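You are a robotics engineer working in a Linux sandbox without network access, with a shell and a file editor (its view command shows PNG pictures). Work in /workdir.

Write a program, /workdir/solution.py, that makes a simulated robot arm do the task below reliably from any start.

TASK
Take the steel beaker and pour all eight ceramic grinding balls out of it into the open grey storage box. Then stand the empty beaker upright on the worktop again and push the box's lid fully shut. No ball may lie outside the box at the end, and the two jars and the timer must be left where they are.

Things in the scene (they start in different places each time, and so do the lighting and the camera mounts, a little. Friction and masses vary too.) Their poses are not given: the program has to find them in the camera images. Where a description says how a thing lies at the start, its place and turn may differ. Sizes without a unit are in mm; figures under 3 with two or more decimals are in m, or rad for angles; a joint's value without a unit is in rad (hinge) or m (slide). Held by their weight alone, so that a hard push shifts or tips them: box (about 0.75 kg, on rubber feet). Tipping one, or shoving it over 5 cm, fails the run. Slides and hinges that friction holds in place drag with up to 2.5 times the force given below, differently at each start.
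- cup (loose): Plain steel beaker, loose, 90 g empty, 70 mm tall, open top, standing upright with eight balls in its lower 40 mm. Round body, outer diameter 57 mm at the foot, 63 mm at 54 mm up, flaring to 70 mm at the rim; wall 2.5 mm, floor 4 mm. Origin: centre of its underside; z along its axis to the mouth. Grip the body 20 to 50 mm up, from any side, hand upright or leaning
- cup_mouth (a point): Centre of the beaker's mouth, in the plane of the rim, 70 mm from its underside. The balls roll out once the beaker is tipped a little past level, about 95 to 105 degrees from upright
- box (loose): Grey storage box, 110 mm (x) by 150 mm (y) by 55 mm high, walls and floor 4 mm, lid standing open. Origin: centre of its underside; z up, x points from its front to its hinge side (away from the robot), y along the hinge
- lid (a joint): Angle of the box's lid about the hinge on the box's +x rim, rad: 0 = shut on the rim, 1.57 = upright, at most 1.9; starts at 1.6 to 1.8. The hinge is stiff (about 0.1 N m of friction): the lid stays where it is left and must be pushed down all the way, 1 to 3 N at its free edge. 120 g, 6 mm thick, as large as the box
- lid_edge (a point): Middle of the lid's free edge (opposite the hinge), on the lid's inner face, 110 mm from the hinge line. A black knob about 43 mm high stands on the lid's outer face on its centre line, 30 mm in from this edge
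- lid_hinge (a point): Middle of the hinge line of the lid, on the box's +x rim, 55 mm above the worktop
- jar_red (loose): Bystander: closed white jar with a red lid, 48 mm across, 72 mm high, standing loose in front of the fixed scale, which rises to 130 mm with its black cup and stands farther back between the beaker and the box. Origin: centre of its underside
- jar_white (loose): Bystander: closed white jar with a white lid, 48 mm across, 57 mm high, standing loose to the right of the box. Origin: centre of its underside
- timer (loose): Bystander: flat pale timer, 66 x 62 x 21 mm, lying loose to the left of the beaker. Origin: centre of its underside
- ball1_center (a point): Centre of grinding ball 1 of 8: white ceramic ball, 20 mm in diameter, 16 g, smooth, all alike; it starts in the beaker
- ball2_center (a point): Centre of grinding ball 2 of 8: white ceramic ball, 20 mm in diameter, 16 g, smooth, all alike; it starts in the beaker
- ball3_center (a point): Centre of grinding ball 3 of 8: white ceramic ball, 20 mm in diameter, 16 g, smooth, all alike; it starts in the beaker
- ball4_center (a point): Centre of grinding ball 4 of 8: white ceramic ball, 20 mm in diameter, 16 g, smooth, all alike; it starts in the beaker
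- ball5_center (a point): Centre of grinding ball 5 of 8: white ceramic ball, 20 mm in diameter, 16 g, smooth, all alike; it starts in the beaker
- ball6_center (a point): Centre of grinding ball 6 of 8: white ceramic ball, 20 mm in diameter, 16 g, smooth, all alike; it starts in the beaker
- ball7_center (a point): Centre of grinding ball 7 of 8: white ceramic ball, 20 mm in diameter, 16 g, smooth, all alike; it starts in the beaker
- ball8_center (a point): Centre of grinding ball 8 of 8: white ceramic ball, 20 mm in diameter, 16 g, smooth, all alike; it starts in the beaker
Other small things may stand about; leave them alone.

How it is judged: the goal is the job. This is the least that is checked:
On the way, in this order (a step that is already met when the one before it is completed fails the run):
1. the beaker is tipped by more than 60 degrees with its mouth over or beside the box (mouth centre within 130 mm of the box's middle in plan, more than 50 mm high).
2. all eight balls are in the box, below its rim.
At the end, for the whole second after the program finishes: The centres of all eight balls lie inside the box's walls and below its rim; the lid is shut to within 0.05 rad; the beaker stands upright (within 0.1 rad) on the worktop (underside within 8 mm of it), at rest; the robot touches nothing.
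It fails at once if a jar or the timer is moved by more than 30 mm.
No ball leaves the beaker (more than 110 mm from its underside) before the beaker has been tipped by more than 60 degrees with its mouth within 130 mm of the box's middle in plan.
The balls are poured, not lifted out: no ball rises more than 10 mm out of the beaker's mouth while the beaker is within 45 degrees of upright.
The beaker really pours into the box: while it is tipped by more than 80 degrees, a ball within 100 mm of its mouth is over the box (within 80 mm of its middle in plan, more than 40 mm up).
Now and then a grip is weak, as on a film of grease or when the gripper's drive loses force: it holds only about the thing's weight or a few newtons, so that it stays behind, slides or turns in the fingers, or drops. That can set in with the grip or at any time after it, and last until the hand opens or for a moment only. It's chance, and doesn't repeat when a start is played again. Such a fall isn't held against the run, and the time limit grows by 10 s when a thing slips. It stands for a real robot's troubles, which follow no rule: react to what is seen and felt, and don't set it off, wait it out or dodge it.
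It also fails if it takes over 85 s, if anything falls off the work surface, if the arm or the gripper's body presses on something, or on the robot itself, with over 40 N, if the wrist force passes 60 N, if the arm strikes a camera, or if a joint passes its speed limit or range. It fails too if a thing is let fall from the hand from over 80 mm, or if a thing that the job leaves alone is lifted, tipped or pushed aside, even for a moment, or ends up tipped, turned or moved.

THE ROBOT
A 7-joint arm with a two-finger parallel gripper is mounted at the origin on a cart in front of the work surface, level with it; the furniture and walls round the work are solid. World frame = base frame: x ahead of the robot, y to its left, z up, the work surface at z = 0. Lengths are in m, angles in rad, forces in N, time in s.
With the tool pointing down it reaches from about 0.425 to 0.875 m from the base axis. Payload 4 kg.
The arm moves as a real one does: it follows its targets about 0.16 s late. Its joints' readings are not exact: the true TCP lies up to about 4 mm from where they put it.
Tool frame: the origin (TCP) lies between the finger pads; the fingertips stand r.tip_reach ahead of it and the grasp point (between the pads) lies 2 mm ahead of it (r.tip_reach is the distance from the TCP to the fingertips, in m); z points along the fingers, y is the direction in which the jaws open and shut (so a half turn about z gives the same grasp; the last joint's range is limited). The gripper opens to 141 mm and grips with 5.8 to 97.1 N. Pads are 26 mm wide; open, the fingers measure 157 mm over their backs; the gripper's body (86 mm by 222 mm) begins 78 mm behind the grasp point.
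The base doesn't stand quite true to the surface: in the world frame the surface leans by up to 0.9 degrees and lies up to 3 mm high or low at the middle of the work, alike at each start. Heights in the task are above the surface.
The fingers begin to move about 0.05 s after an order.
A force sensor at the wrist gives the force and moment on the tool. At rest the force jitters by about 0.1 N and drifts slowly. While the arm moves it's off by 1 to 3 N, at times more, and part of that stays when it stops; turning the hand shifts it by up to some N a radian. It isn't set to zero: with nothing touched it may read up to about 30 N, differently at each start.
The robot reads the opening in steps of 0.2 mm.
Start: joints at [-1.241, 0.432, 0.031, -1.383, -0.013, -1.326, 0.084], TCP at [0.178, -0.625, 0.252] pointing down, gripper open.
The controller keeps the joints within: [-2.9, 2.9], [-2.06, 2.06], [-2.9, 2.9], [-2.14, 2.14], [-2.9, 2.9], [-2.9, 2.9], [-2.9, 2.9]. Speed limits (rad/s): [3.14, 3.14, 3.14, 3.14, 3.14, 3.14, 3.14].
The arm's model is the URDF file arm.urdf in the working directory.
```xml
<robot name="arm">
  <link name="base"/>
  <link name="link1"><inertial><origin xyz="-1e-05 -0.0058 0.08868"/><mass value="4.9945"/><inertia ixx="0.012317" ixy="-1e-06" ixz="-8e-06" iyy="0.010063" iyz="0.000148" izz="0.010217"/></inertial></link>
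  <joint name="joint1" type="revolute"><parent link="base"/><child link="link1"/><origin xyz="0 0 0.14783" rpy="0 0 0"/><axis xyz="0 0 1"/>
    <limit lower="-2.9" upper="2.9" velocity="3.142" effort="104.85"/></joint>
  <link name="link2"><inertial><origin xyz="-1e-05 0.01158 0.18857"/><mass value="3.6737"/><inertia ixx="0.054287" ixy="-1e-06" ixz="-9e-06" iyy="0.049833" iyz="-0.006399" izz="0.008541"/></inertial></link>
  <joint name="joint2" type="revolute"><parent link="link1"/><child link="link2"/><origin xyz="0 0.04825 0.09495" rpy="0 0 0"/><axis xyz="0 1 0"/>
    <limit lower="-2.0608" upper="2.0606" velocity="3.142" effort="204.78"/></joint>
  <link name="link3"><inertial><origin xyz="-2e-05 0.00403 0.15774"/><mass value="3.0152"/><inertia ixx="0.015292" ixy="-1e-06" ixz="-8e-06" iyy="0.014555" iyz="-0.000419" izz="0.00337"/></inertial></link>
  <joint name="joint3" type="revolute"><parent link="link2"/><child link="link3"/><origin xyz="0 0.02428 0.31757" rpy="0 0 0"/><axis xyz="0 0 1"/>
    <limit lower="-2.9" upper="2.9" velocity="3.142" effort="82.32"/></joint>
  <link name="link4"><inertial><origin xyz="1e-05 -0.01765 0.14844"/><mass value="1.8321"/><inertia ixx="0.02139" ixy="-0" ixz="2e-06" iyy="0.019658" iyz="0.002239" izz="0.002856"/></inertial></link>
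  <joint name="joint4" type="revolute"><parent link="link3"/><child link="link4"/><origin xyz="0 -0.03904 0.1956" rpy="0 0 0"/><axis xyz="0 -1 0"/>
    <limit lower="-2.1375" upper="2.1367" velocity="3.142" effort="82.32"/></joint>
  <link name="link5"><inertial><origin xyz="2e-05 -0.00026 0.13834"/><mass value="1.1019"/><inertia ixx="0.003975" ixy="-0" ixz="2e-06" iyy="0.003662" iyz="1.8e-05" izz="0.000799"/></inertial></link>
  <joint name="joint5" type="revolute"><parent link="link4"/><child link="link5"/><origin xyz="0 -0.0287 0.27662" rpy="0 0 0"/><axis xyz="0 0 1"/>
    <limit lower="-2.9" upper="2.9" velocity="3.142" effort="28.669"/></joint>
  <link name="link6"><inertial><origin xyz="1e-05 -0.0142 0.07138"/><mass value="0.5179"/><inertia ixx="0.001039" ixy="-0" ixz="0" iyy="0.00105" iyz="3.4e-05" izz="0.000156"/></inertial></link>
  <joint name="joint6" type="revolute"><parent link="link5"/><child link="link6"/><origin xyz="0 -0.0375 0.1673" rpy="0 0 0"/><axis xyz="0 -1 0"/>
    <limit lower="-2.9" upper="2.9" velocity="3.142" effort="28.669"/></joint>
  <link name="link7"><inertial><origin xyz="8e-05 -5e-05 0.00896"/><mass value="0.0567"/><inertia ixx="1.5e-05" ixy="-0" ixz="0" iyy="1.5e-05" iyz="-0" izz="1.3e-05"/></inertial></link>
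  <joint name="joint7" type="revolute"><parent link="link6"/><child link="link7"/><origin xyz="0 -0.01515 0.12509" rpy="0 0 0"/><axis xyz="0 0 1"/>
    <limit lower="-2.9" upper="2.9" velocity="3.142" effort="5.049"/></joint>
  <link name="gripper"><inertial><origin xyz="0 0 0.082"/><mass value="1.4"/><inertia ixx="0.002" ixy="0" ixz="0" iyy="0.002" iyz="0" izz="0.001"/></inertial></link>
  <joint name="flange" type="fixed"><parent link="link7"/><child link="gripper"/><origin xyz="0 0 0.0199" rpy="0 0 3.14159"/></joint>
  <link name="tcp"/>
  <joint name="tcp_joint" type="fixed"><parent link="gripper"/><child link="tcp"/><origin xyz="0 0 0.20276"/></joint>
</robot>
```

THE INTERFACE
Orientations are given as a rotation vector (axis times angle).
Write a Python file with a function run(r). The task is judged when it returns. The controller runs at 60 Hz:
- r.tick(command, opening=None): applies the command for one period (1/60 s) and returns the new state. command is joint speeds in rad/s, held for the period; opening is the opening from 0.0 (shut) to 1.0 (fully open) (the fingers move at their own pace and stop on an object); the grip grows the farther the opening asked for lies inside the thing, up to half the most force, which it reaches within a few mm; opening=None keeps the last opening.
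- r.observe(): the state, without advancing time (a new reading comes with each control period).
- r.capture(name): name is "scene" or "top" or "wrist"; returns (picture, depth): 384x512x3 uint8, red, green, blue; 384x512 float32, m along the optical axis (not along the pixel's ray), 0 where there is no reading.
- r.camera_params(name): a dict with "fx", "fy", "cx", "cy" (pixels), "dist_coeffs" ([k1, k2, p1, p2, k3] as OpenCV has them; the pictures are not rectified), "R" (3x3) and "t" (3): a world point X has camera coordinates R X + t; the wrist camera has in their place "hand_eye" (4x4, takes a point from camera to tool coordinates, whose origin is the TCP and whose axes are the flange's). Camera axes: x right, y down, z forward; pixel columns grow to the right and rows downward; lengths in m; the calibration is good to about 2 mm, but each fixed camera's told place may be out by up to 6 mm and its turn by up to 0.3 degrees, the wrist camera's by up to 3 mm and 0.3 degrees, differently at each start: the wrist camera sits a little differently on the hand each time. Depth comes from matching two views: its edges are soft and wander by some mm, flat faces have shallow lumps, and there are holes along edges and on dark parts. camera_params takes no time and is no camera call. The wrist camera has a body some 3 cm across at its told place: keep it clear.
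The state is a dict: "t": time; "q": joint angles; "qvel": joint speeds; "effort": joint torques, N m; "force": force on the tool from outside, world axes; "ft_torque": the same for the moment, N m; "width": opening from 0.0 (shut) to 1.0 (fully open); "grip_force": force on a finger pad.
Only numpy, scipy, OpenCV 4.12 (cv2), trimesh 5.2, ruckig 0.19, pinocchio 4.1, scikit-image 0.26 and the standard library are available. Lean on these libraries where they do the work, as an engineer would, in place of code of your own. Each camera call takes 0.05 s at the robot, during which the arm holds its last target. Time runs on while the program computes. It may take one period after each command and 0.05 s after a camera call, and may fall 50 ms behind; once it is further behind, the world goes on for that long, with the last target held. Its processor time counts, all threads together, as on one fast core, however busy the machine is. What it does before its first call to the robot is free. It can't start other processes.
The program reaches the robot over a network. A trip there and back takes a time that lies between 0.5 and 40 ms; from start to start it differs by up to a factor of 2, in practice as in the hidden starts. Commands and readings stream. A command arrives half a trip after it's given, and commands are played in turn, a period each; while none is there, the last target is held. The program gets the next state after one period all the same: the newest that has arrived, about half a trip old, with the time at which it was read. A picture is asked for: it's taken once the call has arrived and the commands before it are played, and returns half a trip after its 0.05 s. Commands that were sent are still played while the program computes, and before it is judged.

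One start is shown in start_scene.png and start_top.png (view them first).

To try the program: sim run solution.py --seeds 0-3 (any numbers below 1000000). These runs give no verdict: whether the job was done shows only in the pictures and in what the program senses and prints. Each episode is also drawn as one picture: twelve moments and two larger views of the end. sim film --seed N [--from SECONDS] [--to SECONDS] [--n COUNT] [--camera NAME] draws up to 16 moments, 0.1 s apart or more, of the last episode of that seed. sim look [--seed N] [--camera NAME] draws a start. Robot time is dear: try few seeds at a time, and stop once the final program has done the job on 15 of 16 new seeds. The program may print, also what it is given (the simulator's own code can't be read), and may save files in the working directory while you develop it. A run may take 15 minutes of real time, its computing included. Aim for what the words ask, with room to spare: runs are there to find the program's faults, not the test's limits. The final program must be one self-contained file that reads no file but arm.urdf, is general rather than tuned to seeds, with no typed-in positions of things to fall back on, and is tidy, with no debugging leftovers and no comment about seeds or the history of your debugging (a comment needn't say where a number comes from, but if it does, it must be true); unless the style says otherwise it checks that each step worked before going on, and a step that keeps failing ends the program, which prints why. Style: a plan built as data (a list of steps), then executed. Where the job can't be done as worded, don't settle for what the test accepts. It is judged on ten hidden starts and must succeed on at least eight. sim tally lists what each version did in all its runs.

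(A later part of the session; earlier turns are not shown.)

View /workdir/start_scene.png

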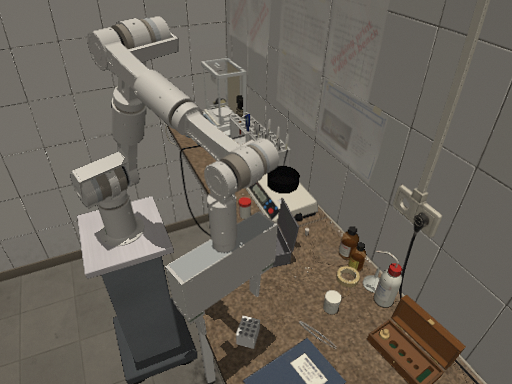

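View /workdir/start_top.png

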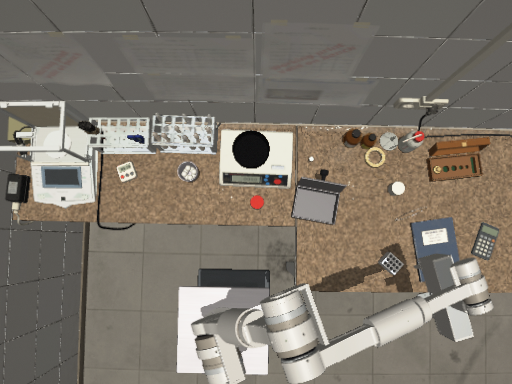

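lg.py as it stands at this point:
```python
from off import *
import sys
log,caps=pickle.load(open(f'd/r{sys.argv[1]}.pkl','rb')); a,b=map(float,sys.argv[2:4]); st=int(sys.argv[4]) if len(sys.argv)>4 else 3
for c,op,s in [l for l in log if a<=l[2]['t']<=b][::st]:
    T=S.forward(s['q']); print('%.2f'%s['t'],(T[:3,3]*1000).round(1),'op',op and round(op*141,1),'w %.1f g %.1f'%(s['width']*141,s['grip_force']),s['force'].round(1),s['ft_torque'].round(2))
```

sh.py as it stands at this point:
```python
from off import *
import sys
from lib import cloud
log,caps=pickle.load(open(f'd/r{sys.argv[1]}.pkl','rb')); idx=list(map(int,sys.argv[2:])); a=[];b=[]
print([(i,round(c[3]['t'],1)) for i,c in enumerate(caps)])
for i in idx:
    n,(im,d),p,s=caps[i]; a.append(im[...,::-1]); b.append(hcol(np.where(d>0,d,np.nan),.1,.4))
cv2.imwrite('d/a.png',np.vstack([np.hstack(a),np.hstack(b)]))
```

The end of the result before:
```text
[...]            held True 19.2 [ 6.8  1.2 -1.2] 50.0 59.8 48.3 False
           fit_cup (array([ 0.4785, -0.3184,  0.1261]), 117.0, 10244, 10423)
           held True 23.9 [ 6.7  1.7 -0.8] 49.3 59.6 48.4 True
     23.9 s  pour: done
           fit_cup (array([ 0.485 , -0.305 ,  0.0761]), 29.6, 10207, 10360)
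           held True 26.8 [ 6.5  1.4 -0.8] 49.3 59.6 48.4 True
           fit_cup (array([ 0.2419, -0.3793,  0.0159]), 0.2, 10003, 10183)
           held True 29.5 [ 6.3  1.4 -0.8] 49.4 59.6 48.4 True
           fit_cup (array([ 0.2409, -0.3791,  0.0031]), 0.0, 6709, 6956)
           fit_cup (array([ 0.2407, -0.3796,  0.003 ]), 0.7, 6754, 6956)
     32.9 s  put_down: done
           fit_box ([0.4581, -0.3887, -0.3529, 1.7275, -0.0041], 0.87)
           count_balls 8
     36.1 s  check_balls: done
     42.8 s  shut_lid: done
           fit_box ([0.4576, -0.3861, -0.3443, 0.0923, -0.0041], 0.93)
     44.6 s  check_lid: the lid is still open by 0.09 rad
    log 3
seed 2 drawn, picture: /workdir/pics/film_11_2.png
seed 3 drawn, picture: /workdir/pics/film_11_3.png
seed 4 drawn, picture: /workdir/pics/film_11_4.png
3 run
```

```bash
cd /workdir; export OPENBLAS_NUM_THREADS=1; python lg.py 3 38 43 6;python lg.py 4 39 44 6; python lg.py 3 29.5 32 6; python lg.py 2 11.5 13 4;  python sh.py 2 6 7 8; cp d/a.png d/b.png; python sh.py 3 -1 -2 -3
```

View /workdir/d/a.png

View /workdir/d/b.png

```text
38.01 [ 558.1 -424.3  189. ] op 80.0 w 80.0 g 0.0 [-5.5 -1.  -2.1] [-0.02  0.12 -0.01]
38.11 [ 557.4 -424.5  181.8] op 80.0 w 80.0 g 0.0 [-5.4 -1.5 -1.3] [-0.03  0.12 -0.01]
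38.21 [ 556.7 -425.   174.5] op 80.0 w 80.0 g 0.0 [-5.7 -1.5 -1.6] [-0.03  0.12  0.01]
38.31 [ 555.7 -425.3  167.8] op 80.0 w 80.0 g 0.0 [-5.3 -1.2 -1.9] [-0.04  0.11 -0.01]
38.41 [ 554.  -425.3  162.4] op 80.0 w 80.0 g 0.0 [-4.6 -1.2 -1.4] [-0.04  0.1   0.  ]
38.51 [ 550.2 -424.2  156.7] op 80.0 w 80.0 g 0.0 [-5.5 -0.4 -3.4] [-0.06  0.07 -0.01]
38.61 [ 544.  -422.   155.9] op 80.0 w 80.0 g 0.0 [-4.9 -1.6 -2.5] [-0.04  0.1  -0.01]
38.71 [ 538.3 -419.9  157.4] op 80.0 w 80.0 g 0.6 [-4.3 -1.8 -3.1] [-0.16 -0.11 -0.04]
38.81 [ 531.7 -417.5  158.8] op 80.0 w 80.0 g 0.6 [-4.9 -1.4 -3.6] [-0.15 -0.1  -0.06]
38.91 [ 525.2 -415.2  159.3] op 80.0 w 80.0 g 0.7 [-4.5 -1.7 -3.2] [-0.13 -0.21 -0.07]
39.01 [ 518.9 -412.7  159.3] op 80.0 w 80.0 g 0.8 [-3.9 -1.5 -0.7] [-0.1  -0.2  -0.07]
39.11 [ 512.6 -410.3  158.4] op 80.0 w 80.0 g 0.8 [-3.5 -1.6  0.3] [-0.07 -0.16 -0.06]
39.21 [ 506.1 -407.8  156.4] op 80.0 w 80.0 g 0.7 [-4.6 -1.   0.2] [-0.02 -0.12 -0.04]
39.31 [ 499.6 -405.5  153.7] op 80.0 w 80.0 g 0.7 [-4.4 -0.7 -0.6] [ 0.03 -0.09 -0.04]
39.41 [ 493.4 -403.4  150.6] op 80.0 w 80.0 g 0.7 [-4.8 -1.8  0.7] [ 0.04 -0.07 -0.05]
39.51 [ 487.5 -401.4  147.1] op 80.0 w 80.0 g 0.7 [-4.5 -1.2 -0.2] [ 0.05 -0.02 -0.03]
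39.61 [ 482.  -399.4  143.2] op 80.0 w 80.0 g 0.6 [-4.  -0.4 -0.5] [ 0.04  0.02 -0.02]
39.71 [ 476.8 -397.5  138.8] op 80.0 w 80.0 g 0.6 [-4.2 -0.8 -0. ] [ 0.02  0.06 -0.01]
39.81 [ 472.  -395.7  134.1] op 80.0 w 80.0 g 0.6 [-5.8 -0.5 -0.9] [ 0.01  0.12 -0.02]
39.91 [ 467.4 -394.1  129. ] op 80.0 w 80.0 g 0.6 [-5.6 -1.2 -0.2] [ 0.01  0.15 -0.01]
40.01 [ 462.5 -392.4  123.4] op 80.0 w 80.0 g 0.6 [-5.2 -0.9 -0.1] [-0.    0.16 -0.  ]
40.11 [ 458.6 -391.   117.6] op 80.0 w 80.0 g 0.5 [-5.9 -0.7 -0.9] [ 0.02  0.2  -0.02]
40.21 [ 455.7 -390.2  112.1] op 80.0 w 80.0 g 0.5 [-5.4 -0.6 -1.1] [ 0.03  0.2  -0.02]
40.31 [ 453.2 -389.1  106.9] op 80.0 w 80.0 g 0.5 [-5.8 -1.2 -0.1] [-0.08  0.27 -0.01]
40.41 [ 451.  -388.2  101.7] op 80.0 w 80.0 g 0.5 [-6.1 -0.8 -0.2] [-0.12  0.31 -0.03]
40.51 [ 448.7 -387.2   94.9] op 80.0 w 80.0 g 0.5 [-5.8 -2.4 -1. ] [-0.21  0.29 -0.01]
40.61 [ 447.  -386.3   88.1] op 80.0 w 80.0 g 0.4 [-5.5 -1.4 -1.1] [-0.23  0.23  0.01]
40.71 [ 445.8 -385.9   82.9] op 80.0 w 80.0 g 0.3 [-5.4 -1.5 -1.6] [-0.17  0.19  0.02]
40.81 [ 445.5 -385.8   80.2] op 80.0 w 80.0 g 0.3 [-5.6 -1.6 -1.7] [-0.15  0.17  0.  ]
40.91 [ 445.4 -385.8   79.3] op 80.0 w 80.0 g 0.3 [-4.7 -1.8 -1.7] [-0.15  0.08  0.02]
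41.01 [ 445.2 -385.6   79. ] op 80.0 w 80.0 g 0.2 [-4.7 -1.4 -1.3] [-0.1   0.05  0.02]
41.11 [ 445.2 -385.6   78.9] op 80.0 w 80.0 g 0.2 [-4.8 -1.3 -1.4] [-0.09  0.03  0.02]
41.21 [ 445.1 -385.6   78.9] op 80.0 w 80.0 g 0.2 [-4.8 -1.4 -1.4] [-0.08  0.03  0.02]
41.31 [ 445.1 -385.5   78.8] op 80.0 w 80.0 g 0.2 [-4.7 -1.3 -1.3] [-0.07  0.02  0.02]
41.41 [ 444.8 -385.5   78.5] op 80.0 w 80.0 g 0.3 [-4.7 -1.6 -1.3] [-0.1   0.03  0.02]
41.51 [ 444.4 -385.3   77.9] op 80.0 w 80.0 g 0.3 [-4.5 -1.4 -1.5] [-0.09  0.02  0.02]
41.61 [ 443.9 -385.    77.1] op 80.0 w 80.0 g 0.3 [-4.9 -1.1 -1.5] [-0.09  0.06  0.01]
41.71 [ 443.9 -385.1   76.7] op 80.0 w 80.0 g 2.2 [-4.9 -0.7  2.3] [-0.06  0.16  0.  ]
41.81 [ 443.9 -385.    76.6] op 80.0 w 80.0 g 3.8 [-4.9 -0.8  5.7] [-0.24  0.26 -0.  ]
41.91 [ 444.  -385.1   76.5] op 80.0 w 80.0 g 4.5 [-5.1 -1.2  7.3] [-0.3   0.34 -0.01]
42.01 [ 444.  -385.    76.5] op 80.0 w 80.0 g 4.3 [-5.1 -1.3  7. ] [-0.34  0.3   0.01]
42.11 [ 440.8 -383.2   79.9] op 80.0 w 80.0 g 0.0 [-5.  -1.3 -4.8] [0.01 0.12 0.01]
42.21 [ 440.4 -383.2   93.1] op 80.0 w 80.0 g 0.0 [-5.6 -2.  -2.4] [-0.01  0.11  0.01]
42.31 [ 443.2 -385.   109.5] op 80.0 w 80.0 g 0.0 [-5.1 -0.7 -0.7] [-0.02  0.1  -0.  ]
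42.41 [ 444.5 -385.9  123.9] op 80.0 w 80.0 g 0.0 [-5.5 -0.5 -1. ] [-0.01  0.13 -0.01]
42.51 [ 444.5 -385.8  131.3] op 80.0 w 80.0 g 0.0 [-5.1 -1.1 -1.2] [-0.03  0.11 -0.  ]
42.61 [ 444.2 -385.4  133.4] op 80.0 w 80.0 g 0.0 [-5.3 -1.5 -1.7] [-0.01  0.14  0.  ]
42.71 [ 444.  -385.3  133.9] op 80.0 w 80.0 g 0.0 [-5.1 -1.3 -1.8] [-0.02  0.12  0.  ]
42.81 [ 444.  -385.2  134.1] op 80.0 w 80.0 g 0.0 [-4.9 -1.2 -1.9] [-0.03  0.12 -0.  ]
42.91 [ 444.  -385.3  134.3] op 80.0 w 80.0 g 0.0 [-5.  -1.1 -1.9] [-0.03  0.11 -0.  ]
39.00 [ 577.8 -441.3  180. ] op 80.0 w 80.0 g 0.0 [ 1.6 -0.5  0.7] [ 0.01 -0.05  0.  ]
39.10 [ 577.1 -441.3  173.4] op 80.0 w 80.0 g 0.0 [ 2.6 -0.   1. ] [ 0.02 -0.06  0.  ]
39.20 [ 574.9 -441.2  168.1] op 80.0 w 80.0 g 0.0 [ 2.4 -0.2  1.7] [ 0.   -0.07 -0.01]
39.30 [ 571.1 -441.   162.4] op 80.0 w 80.0 g 0.0 [ 3.7 -0.5 -1.3] [-0.09 -0.19  0.  ]
39.40 [ 564.6 -440.4  162.1] op 80.0 w 80.0 g 0.0 [2.2 0.2 0.2] [ 0.02 -0.06  0.  ]
39.50 [ 558.9 -439.9  163.1] op 80.0 w 80.0 g 1.1 [ 4.3 -0.7 -1.6] [-0.39 -0.5  -0.07]
39.60 [ 552.6 -438.7  163.5] op 80.0 w 80.0 g 1.3 [ 5.1  0.4 -0.6] [ 0.07 -0.75 -0.06]
39.70 [ 544.7 -438.3  162.8] op 80.0 w 80.0 g 1.3 [4.3 2.  1.5] [ 0.5  -0.65 -0.07]
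39.80 [ 537.5 -438.3  161.8] op 80.0 w 80.0 g 1.4 [4.  2.2 2.1] [ 0.56 -0.61 -0.05]
39.90 [ 530.3 -438.7  159.7] op 80.0 w 80.0 g 1.4 [3.6 1.9 3.2] [ 0.44 -0.5  -0.02]
40.00 [ 523.5 -438.8  156.9] op 80.0 w 80.0 g 1.3 [3.5 1.4 4. ] [ 0.3 -0.4 -0. ]
40.10 [ 516.9 -438.7  153.5] op 80.0 w 80.0 g 1.3 [3.3 0.6 3.3] [ 0.18 -0.29  0.  ]
40.20 [ 510.6 -438.6  149.5] op 80.0 w 80.0 g 1.3 [2.8 0.5 4.4] [ 0.12 -0.21 -0.  ]
40.30 [ 504.8 -438.3  145.2] op 80.0 w 80.0 g 1.3 [2.7 0.9 3.7] [ 0.03 -0.12  0.01]
40.40 [ 499.5 -438.   140.4] op 80.0 w 80.0 g 1.3 [2.4 0.2 4.1] [-0.04 -0.04  0.02]
40.50 [ 494.5 -437.6  135.3] op 80.0 w 80.0 g 1.3 [2.1 0.  4.2] [-0.07  0.04  0.  ]
40.60 [ 488.8 -437.3  129.8] op 80.0 w 80.0 g 1.3 [ 0.8 -0.1  3.5] [-0.05 -0.    0.01]
40.70 [ 483.8 -437.2  123.8] op 80.0 w 80.0 g 1.2 [0.2 1.2 3.9] [ 0.16  0.17 -0.03]
40.80 [ 480.5 -437.3  118.3] op 80.0 w 80.0 g 1.2 [1.  1.6 4. ] [ 0.15  0.2  -0.05]
40.90 [ 477.9 -437.1  113.2] op 80.0 w 80.0 g 1.2 [0.3 0.1 3.4] [-0.07  0.32 -0.04]
41.00 [ 476.  -436.7  108.3] op 80.0 w 80.0 g 1.2 [ 0.8 -0.5  4.5] [-0.11  0.36 -0.  ]
41.10 [ 474.  -436.2  101.8] op 80.0 w 80.0 g 1.2 [ 0.1 -1.4  3.8] [-0.18  0.35  0.  ]
41.20 [ 471.9 -435.7   94.7] op 80.0 w 80.0 g 1.2 [ 1.1 -1.8  3.1] [-0.33  0.35  0.05]
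41.30 [ 470.6 -435.3   89. ] op 80.0 w 80.0 g 1.1 [ 1.  -2.1  2.6] [-0.45  0.28  0.04]
41.40 [ 470.  -435.2   85.8] op 80.0 w 80.0 g 1.1 [ 0.9 -2.1  2.3] [-0.42  0.25  0.04]
41.50 [ 469.8 -435.1   84.5] op 80.0 w 80.0 g 1.0 [ 0.9 -1.6  2.1] [-0.43  0.27  0.03]
41.60 [ 469.8 -435.    84.1] op 80.0 w 80.0 g 1.0 [ 1.2 -1.6  2.2] [-0.42  0.27  0.05]
41.70 [ 469.8 -435.    84. ] op 80.0 w 80.0 g 1.0 [ 0.8 -1.7  2.3] [-0.41  0.27  0.05]
41.80 [ 469.8 -435.    84. ] op 80.0 w 80.0 g 1.0 [ 1.  -1.8  2.4] [-0.44  0.27  0.04]
41.90 [ 470.  -434.8   83.8] op 80.0 w 80.0 g 1.0 [ 0.8 -1.8  2.7] [-0.44  0.27  0.01]
42.00 [ 469.9 -434.7   83.3] op 80.0 w 80.0 g 1.0 [ 0.6 -1.8  2.7] [-0.47  0.29  0.  ]
42.10 [ 469.9 -434.6   82.6] op 80.0 w 80.0 g 1.0 [ 0.9 -2.   2.5] [-0.48  0.29 -0.  ]
42.20 [ 469.7 -434.6   81.8] op 80.0 w 80.0 g 1.0 [ 0.7 -2.   2.3] [-0.47  0.29 -0.01]
42.30 [ 469.7 -434.6   81. ] op 80.0 w 80.0 g 1.0 [ 0.7 -1.9  2.3] [-0.5   0.3   0.01]
42.40 [ 469.8 -434.6   80.2] op 80.0 w 80.0 g 1.0 [ 0.8 -1.1  2.2] [-0.5   0.25 -0.  ]
42.50 [ 469.8 -434.5   79.4] op 80.0 w 80.0 g 1.0 [ 0.7 -1.6  2.2] [-0.5   0.28 -0.02]
42.60 [ 469.7 -434.5   78.6] op 80.0 w 80.0 g 1.0 [ 0.5 -1.5  2.3] [-0.52  0.32 -0.04]
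42.70 [ 469.6 -434.4   77.8] op 80.0 w 80.0 g 1.1 [ 0.4 -1.5  2.6] [-0.49  0.34 -0.04]
42.80 [ 469.5 -434.3   77. ] op 80.0 w 80.0 g 1.1 [ 0.8 -1.6  2.3] [-0.49  0.35 -0.04]
42.90 [ 469.4 -434.4   76.5] op 80.0 w 80.0 g 2.3 [ 0.8 -0.9  4.8] [-0.49  0.31 -0.05]
43.00 [ 469.4 -434.4   76.4] op 80.0 w 80.0 g 4.0 [ 0.9 -0.5  7.9] [-0.44  0.28 -0.07]
43.10 [ 469.4 -434.4   76.4] op 80.0 w 80.0 g 5.3 [ 0.8  0.3 10.6] [-0.28  0.35 -0.09]
43.20 [ 469.4 -434.4   76.3] op 80.0 w 80.0 g 5.4 [ 0.8  0.4 11. ] [-0.27  0.36 -0.1 ]
43.30 [ 469.3 -434.1   76.7] op 80.0 w 80.0 g 0.2 [ 2.5 -3.7  0.4] [-0.51 -0.07  0.02]
43.40 [ 466.1 -429.8   84. ] op 80.0 w 80.0 g 0.0 [ 0.3  0.2 -1.6] [0.09 0.03 0.01]
43.50 [ 468.2 -431.6   99.8] op 80.0 w 80.0 g 0.0 [ 1.9 -0.4 -0.1] [ 0.01 -0.06  0.  ]
43.60 [ 470.1 -433.7  116.2] op 80.0 w 80.0 g 0.0 [ 3.6 -0.1  0.7] [ 0.   -0.04 -0.01]
43.70 [ 470.8 -434.3  127.8] op 80.0 w 80.0 g 0.0 [ 1.7 -0.5  1.4] [ 0.02 -0.06  0.01]
43.80 [ 470.6 -434.   132.1] op 80.0 w 80.0 g 0.0 [1.5 0.1 0.3] [ 0.01 -0.03  0.01]
43.90 [ 470.1 -433.8  133.1] op 80.0 w 80.0 g 0.0 [1.7 0.2 0. ] [ 0.01 -0.03  0.01]
44.00 [ 470.  -433.7  133.4] op 80.0 w 80.0 g 0.0 [1.8 0.1 0.3] [ 0.01 -0.03 -0.  ]
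29.53 [ 245.4 -380.5   46.6] op 55.0 w 59.6 g 48.4 [-5.3  1.  -2.8] [ 0.11 -1.06  0.  ]
29.70 [ 245.4 -380.3   46.3] op 55.0 w 59.6 g 48.4 [-5.3  1.1 -2.9] [ 0.1  -1.07  0.01]
29.80 [ 245.4 -380.3   46. ] op 55.0 w 59.6 g 48.4 [-5.   1.  -2.8] [ 0.12 -1.05  0.01]
29.90 [ 245.2 -380.4   44. ] op 55.0 w 59.6 g 48.4 [-5.1  0.7 -1.9] [ 0.1  -1.04  0.02]
30.00 [ 245.  -380.1   40.6] op 55.0 w 59.6 g 48.4 [-4.8  0.8 -2.5] [ 0.12 -1.09  0.  ]
30.10 [ 244.8 -380.    38.4] op 55.0 w 59.6 g 48.4 [-5.3  1.4 -2.6] [ 0.12 -1.09  0.  ]
30.20 [ 244.8 -380.    37.8] op 55.0 w 59.6 g 48.4 [-5.2  1.4 -2.8] [ 0.12 -1.08  0.  ]
30.30 [ 244.8 -380.    37.6] op 55.0 w 59.6 g 48.4 [-5.   1.4 -2.6] [ 0.11 -1.08  0.  ]
30.40 [ 244.8 -380.    37.6] op 55.0 w 59.6 g 48.4 [-5.1  1.4 -2.7] [ 0.13 -1.08  0.01]
30.50 [ 244.8 -380.    37.6] op 55.0 w 59.6 g 48.4 [-5.1  1.5 -2.7] [ 0.13 -1.06  0.  ]
30.60 [ 244.9 -380.    37. ] op 55.0 w 59.6 g 48.4 [-4.9  1.5 -2.4] [ 0.12 -1.07  0.  ]
30.70 [ 244.9 -380.1   36. ] op 55.0 w 59.6 g 48.4 [-5.1  1.8 -2.7] [ 0.12 -1.07  0.  ]
30.80 [ 245.  -380.1   34.9] op 55.0 w 59.6 g 48.4 [-5.   1.5 -2.1] [ 0.12 -1.06  0.  ]
30.90 [ 245.2 -380.    33.6] op 55.0 w 59.6 g 48.4 [-5.3  1.4 -2.7] [ 0.12 -1.08 -0.  ]
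31.00 [ 245.  -380.2   32.9] op 90.0 w 59.6 g 48.3 [-5.3  1.9  1. ] [ 0.09 -0.47 -0.1 ]
31.10 [ 245.5 -380.3   31.6] op 90.0 w 64.6 g 0.0 [-4.2  0.5 -2.9] [ 0.05 -1.03  0.09]
31.20 [ 245.5 -380.3   31.1] op 90.0 w 77.4 g 0.0 [-5.1  1.1 -1.9] [ 0.1  -0.93  0.01]
31.30 [ 245.2 -380.4   31. ] op 90.0 w 88.0 g 0.0 [-5.3  0.8 -1.9] [ 0.07 -0.91  0.03]
31.40 [ 245.3 -380.3   30.9] op 90.0 w 89.7 g 0.0 [-5.1  1.1 -2.1] [ 0.11 -0.94  0.01]
31.50 [ 245.3 -380.4   31. ] op 90.0 w 89.9 g 0.0 [-5.2  1.  -2. ] [ 0.09 -0.93  0.01]
31.60 [ 245.4 -380.5   31. ] op 90.0 w 89.9 g 0.0 [-5.1  1.  -1.9] [ 0.09 -0.93  0.01]
31.70 [ 245.5 -380.5   31. ] op 90.0 w 89.9 g 0.0 [-5.3  1.  -1.9] [ 0.09 -0.93  0.01]
31.80 [ 246.6 -380.8   31. ] op 90.0 w 89.9 g 0.0 [-6.2  1.  -3. ] [ 0.08 -0.94  0.02]
31.90 [ 251.2 -380.4   34.6] op 90.0 w 89.9 g 0.0 [-6.1  0.9 -3.5] [ 0.08 -0.92  0.03]
32.00 [ 261.5 -379.4   42.7] op 90.0 w 89.9 g 0.0 [-5.   0.7 -2.1] [ 0.11 -0.96 -0.  ]
11.50 [520.7  93.1  41.4] op 90.0 w 89.9 g 0.0 [-0.3 -1.6 -8.4] [0.26 0.16 0.02]
11.57 [521.4  92.2  38.1] op 90.0 w 89.9 g 0.0 [-0.2 -1.6 -8.3] [0.25 0.17 0.02]
11.63 [521.9  91.3  36.4] op 90.0 w 89.9 g 0.0 [-0.3 -1.2 -8.1] [0.25 0.16 0.01]
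11.70 [522.3  90.5  35.7] op 90.0 w 89.9 g 0.0 [-0.1 -1.5 -7.6] [0.25 0.15 0.02]
11.77 [522.6  89.9  35.5] op 90.0 w 89.9 g 0.0 [ 0.1 -1.5 -7.2] [0.24 0.17 0.01]
11.83 [522.6  90.2  35.4] op 90.0 w 89.9 g 0.0 [ 0.1 -1.7 -7.2] [0.25 0.16 0.01]
11.90 [522.6  90.7  35.4] op 90.0 w 89.9 g 0.0 [-0.  -1.6 -7.1] [0.24 0.17 0.02]
11.97 [522.4  91.3  35.3] op 90.0 w 89.9 g 0.0 [ 0.1 -1.4 -7. ] [0.24 0.16 0.02]
12.03 [522.3  91.8  35.3] op 90.0 w 89.9 g 0.0 [ 0.2 -1.8 -7.2] [0.24 0.16 0.02]
12.10 [522.2  92.2  35.2] op 90.0 w 89.9 g 0.0 [ 0.2 -1.6 -7.5] [0.25 0.16 0.03]
12.17 [522.1  92.6  35.2] op 90.0 w 89.9 g 0.0 [ 0.2 -1.3 -7.8] [0.24 0.16 0.01]
12.23 [522.1  92.9  35.2] op 90.0 w 89.9 g 0.0 [ 0.4 -1.8 -7.4] [0.24 0.18 0.02]
12.30 [522.   93.1  35.2] op 90.0 w 89.9 g 0.0 [ 0.1 -1.6 -7.4] [0.24 0.16 0.01]
12.37 [522.   93.3  35.2] op 55.0 w 89.9 g 0.0 [ 0.  -1.6 -7.5] [0.25 0.17 0.01]
12.43 [521.9  93.5  35.1] op 55.0 w 85.2 g 0.0 [ 0.  -1.8 -7.3] [0.25 0.16 0.02]
12.50 [521.9  93.5  35.1] op 55.0 w 76.7 g 0.0 [ 0.1 -1.9 -7.6] [0.24 0.16 0.02]
12.57 [522.   93.6  35.1] op 55.0 w 67.6 g 3.3 [ 0.8 -0.4 -8. ] [0.42 0.11 0.07]
12.63 [522.   93.7  35.1] op 55.0 w 66.1 g 48.5 [-0.  -2.  -7.3] [0.2  0.19 0.01]
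12.70 [521.9  93.6  35.1] op 55.0 w 66.1 g 48.5 [ 0.1 -2.  -7.4] [0.22 0.17 0.01]
12.77 [522.   93.7  35.1] op 55.0 w 66.1 g 48.5 [ 0.  -1.8 -7.4] [0.22 0.18 0.02]
12.97 [522.   93.7  35.1] op 55.0 w 66.1 g 48.5 [-0.1 -1.8 -7.4] [0.21 0.18 0.01]
[(0, 0.0), (1, 1.8), (2, 3.4), (3, 4.6), (4, 6.1), (5, 7.5), (6, 10.4), (7, 12.8), (8, 14.2), (9, 14.3)]
[(0, 0.0), (1, 1.8), (2, 3.6), (3, 4.8), (4, 6.2), (5, 7.6), (6, 9.9), (7, 12.1), (8, 13.1), (9, 17.1), (10, 19.1), (11, 23.8), (12, 26.8), (13, 29.5), (14, 32.9), (15, 36.0), (16, 44.6)]
```

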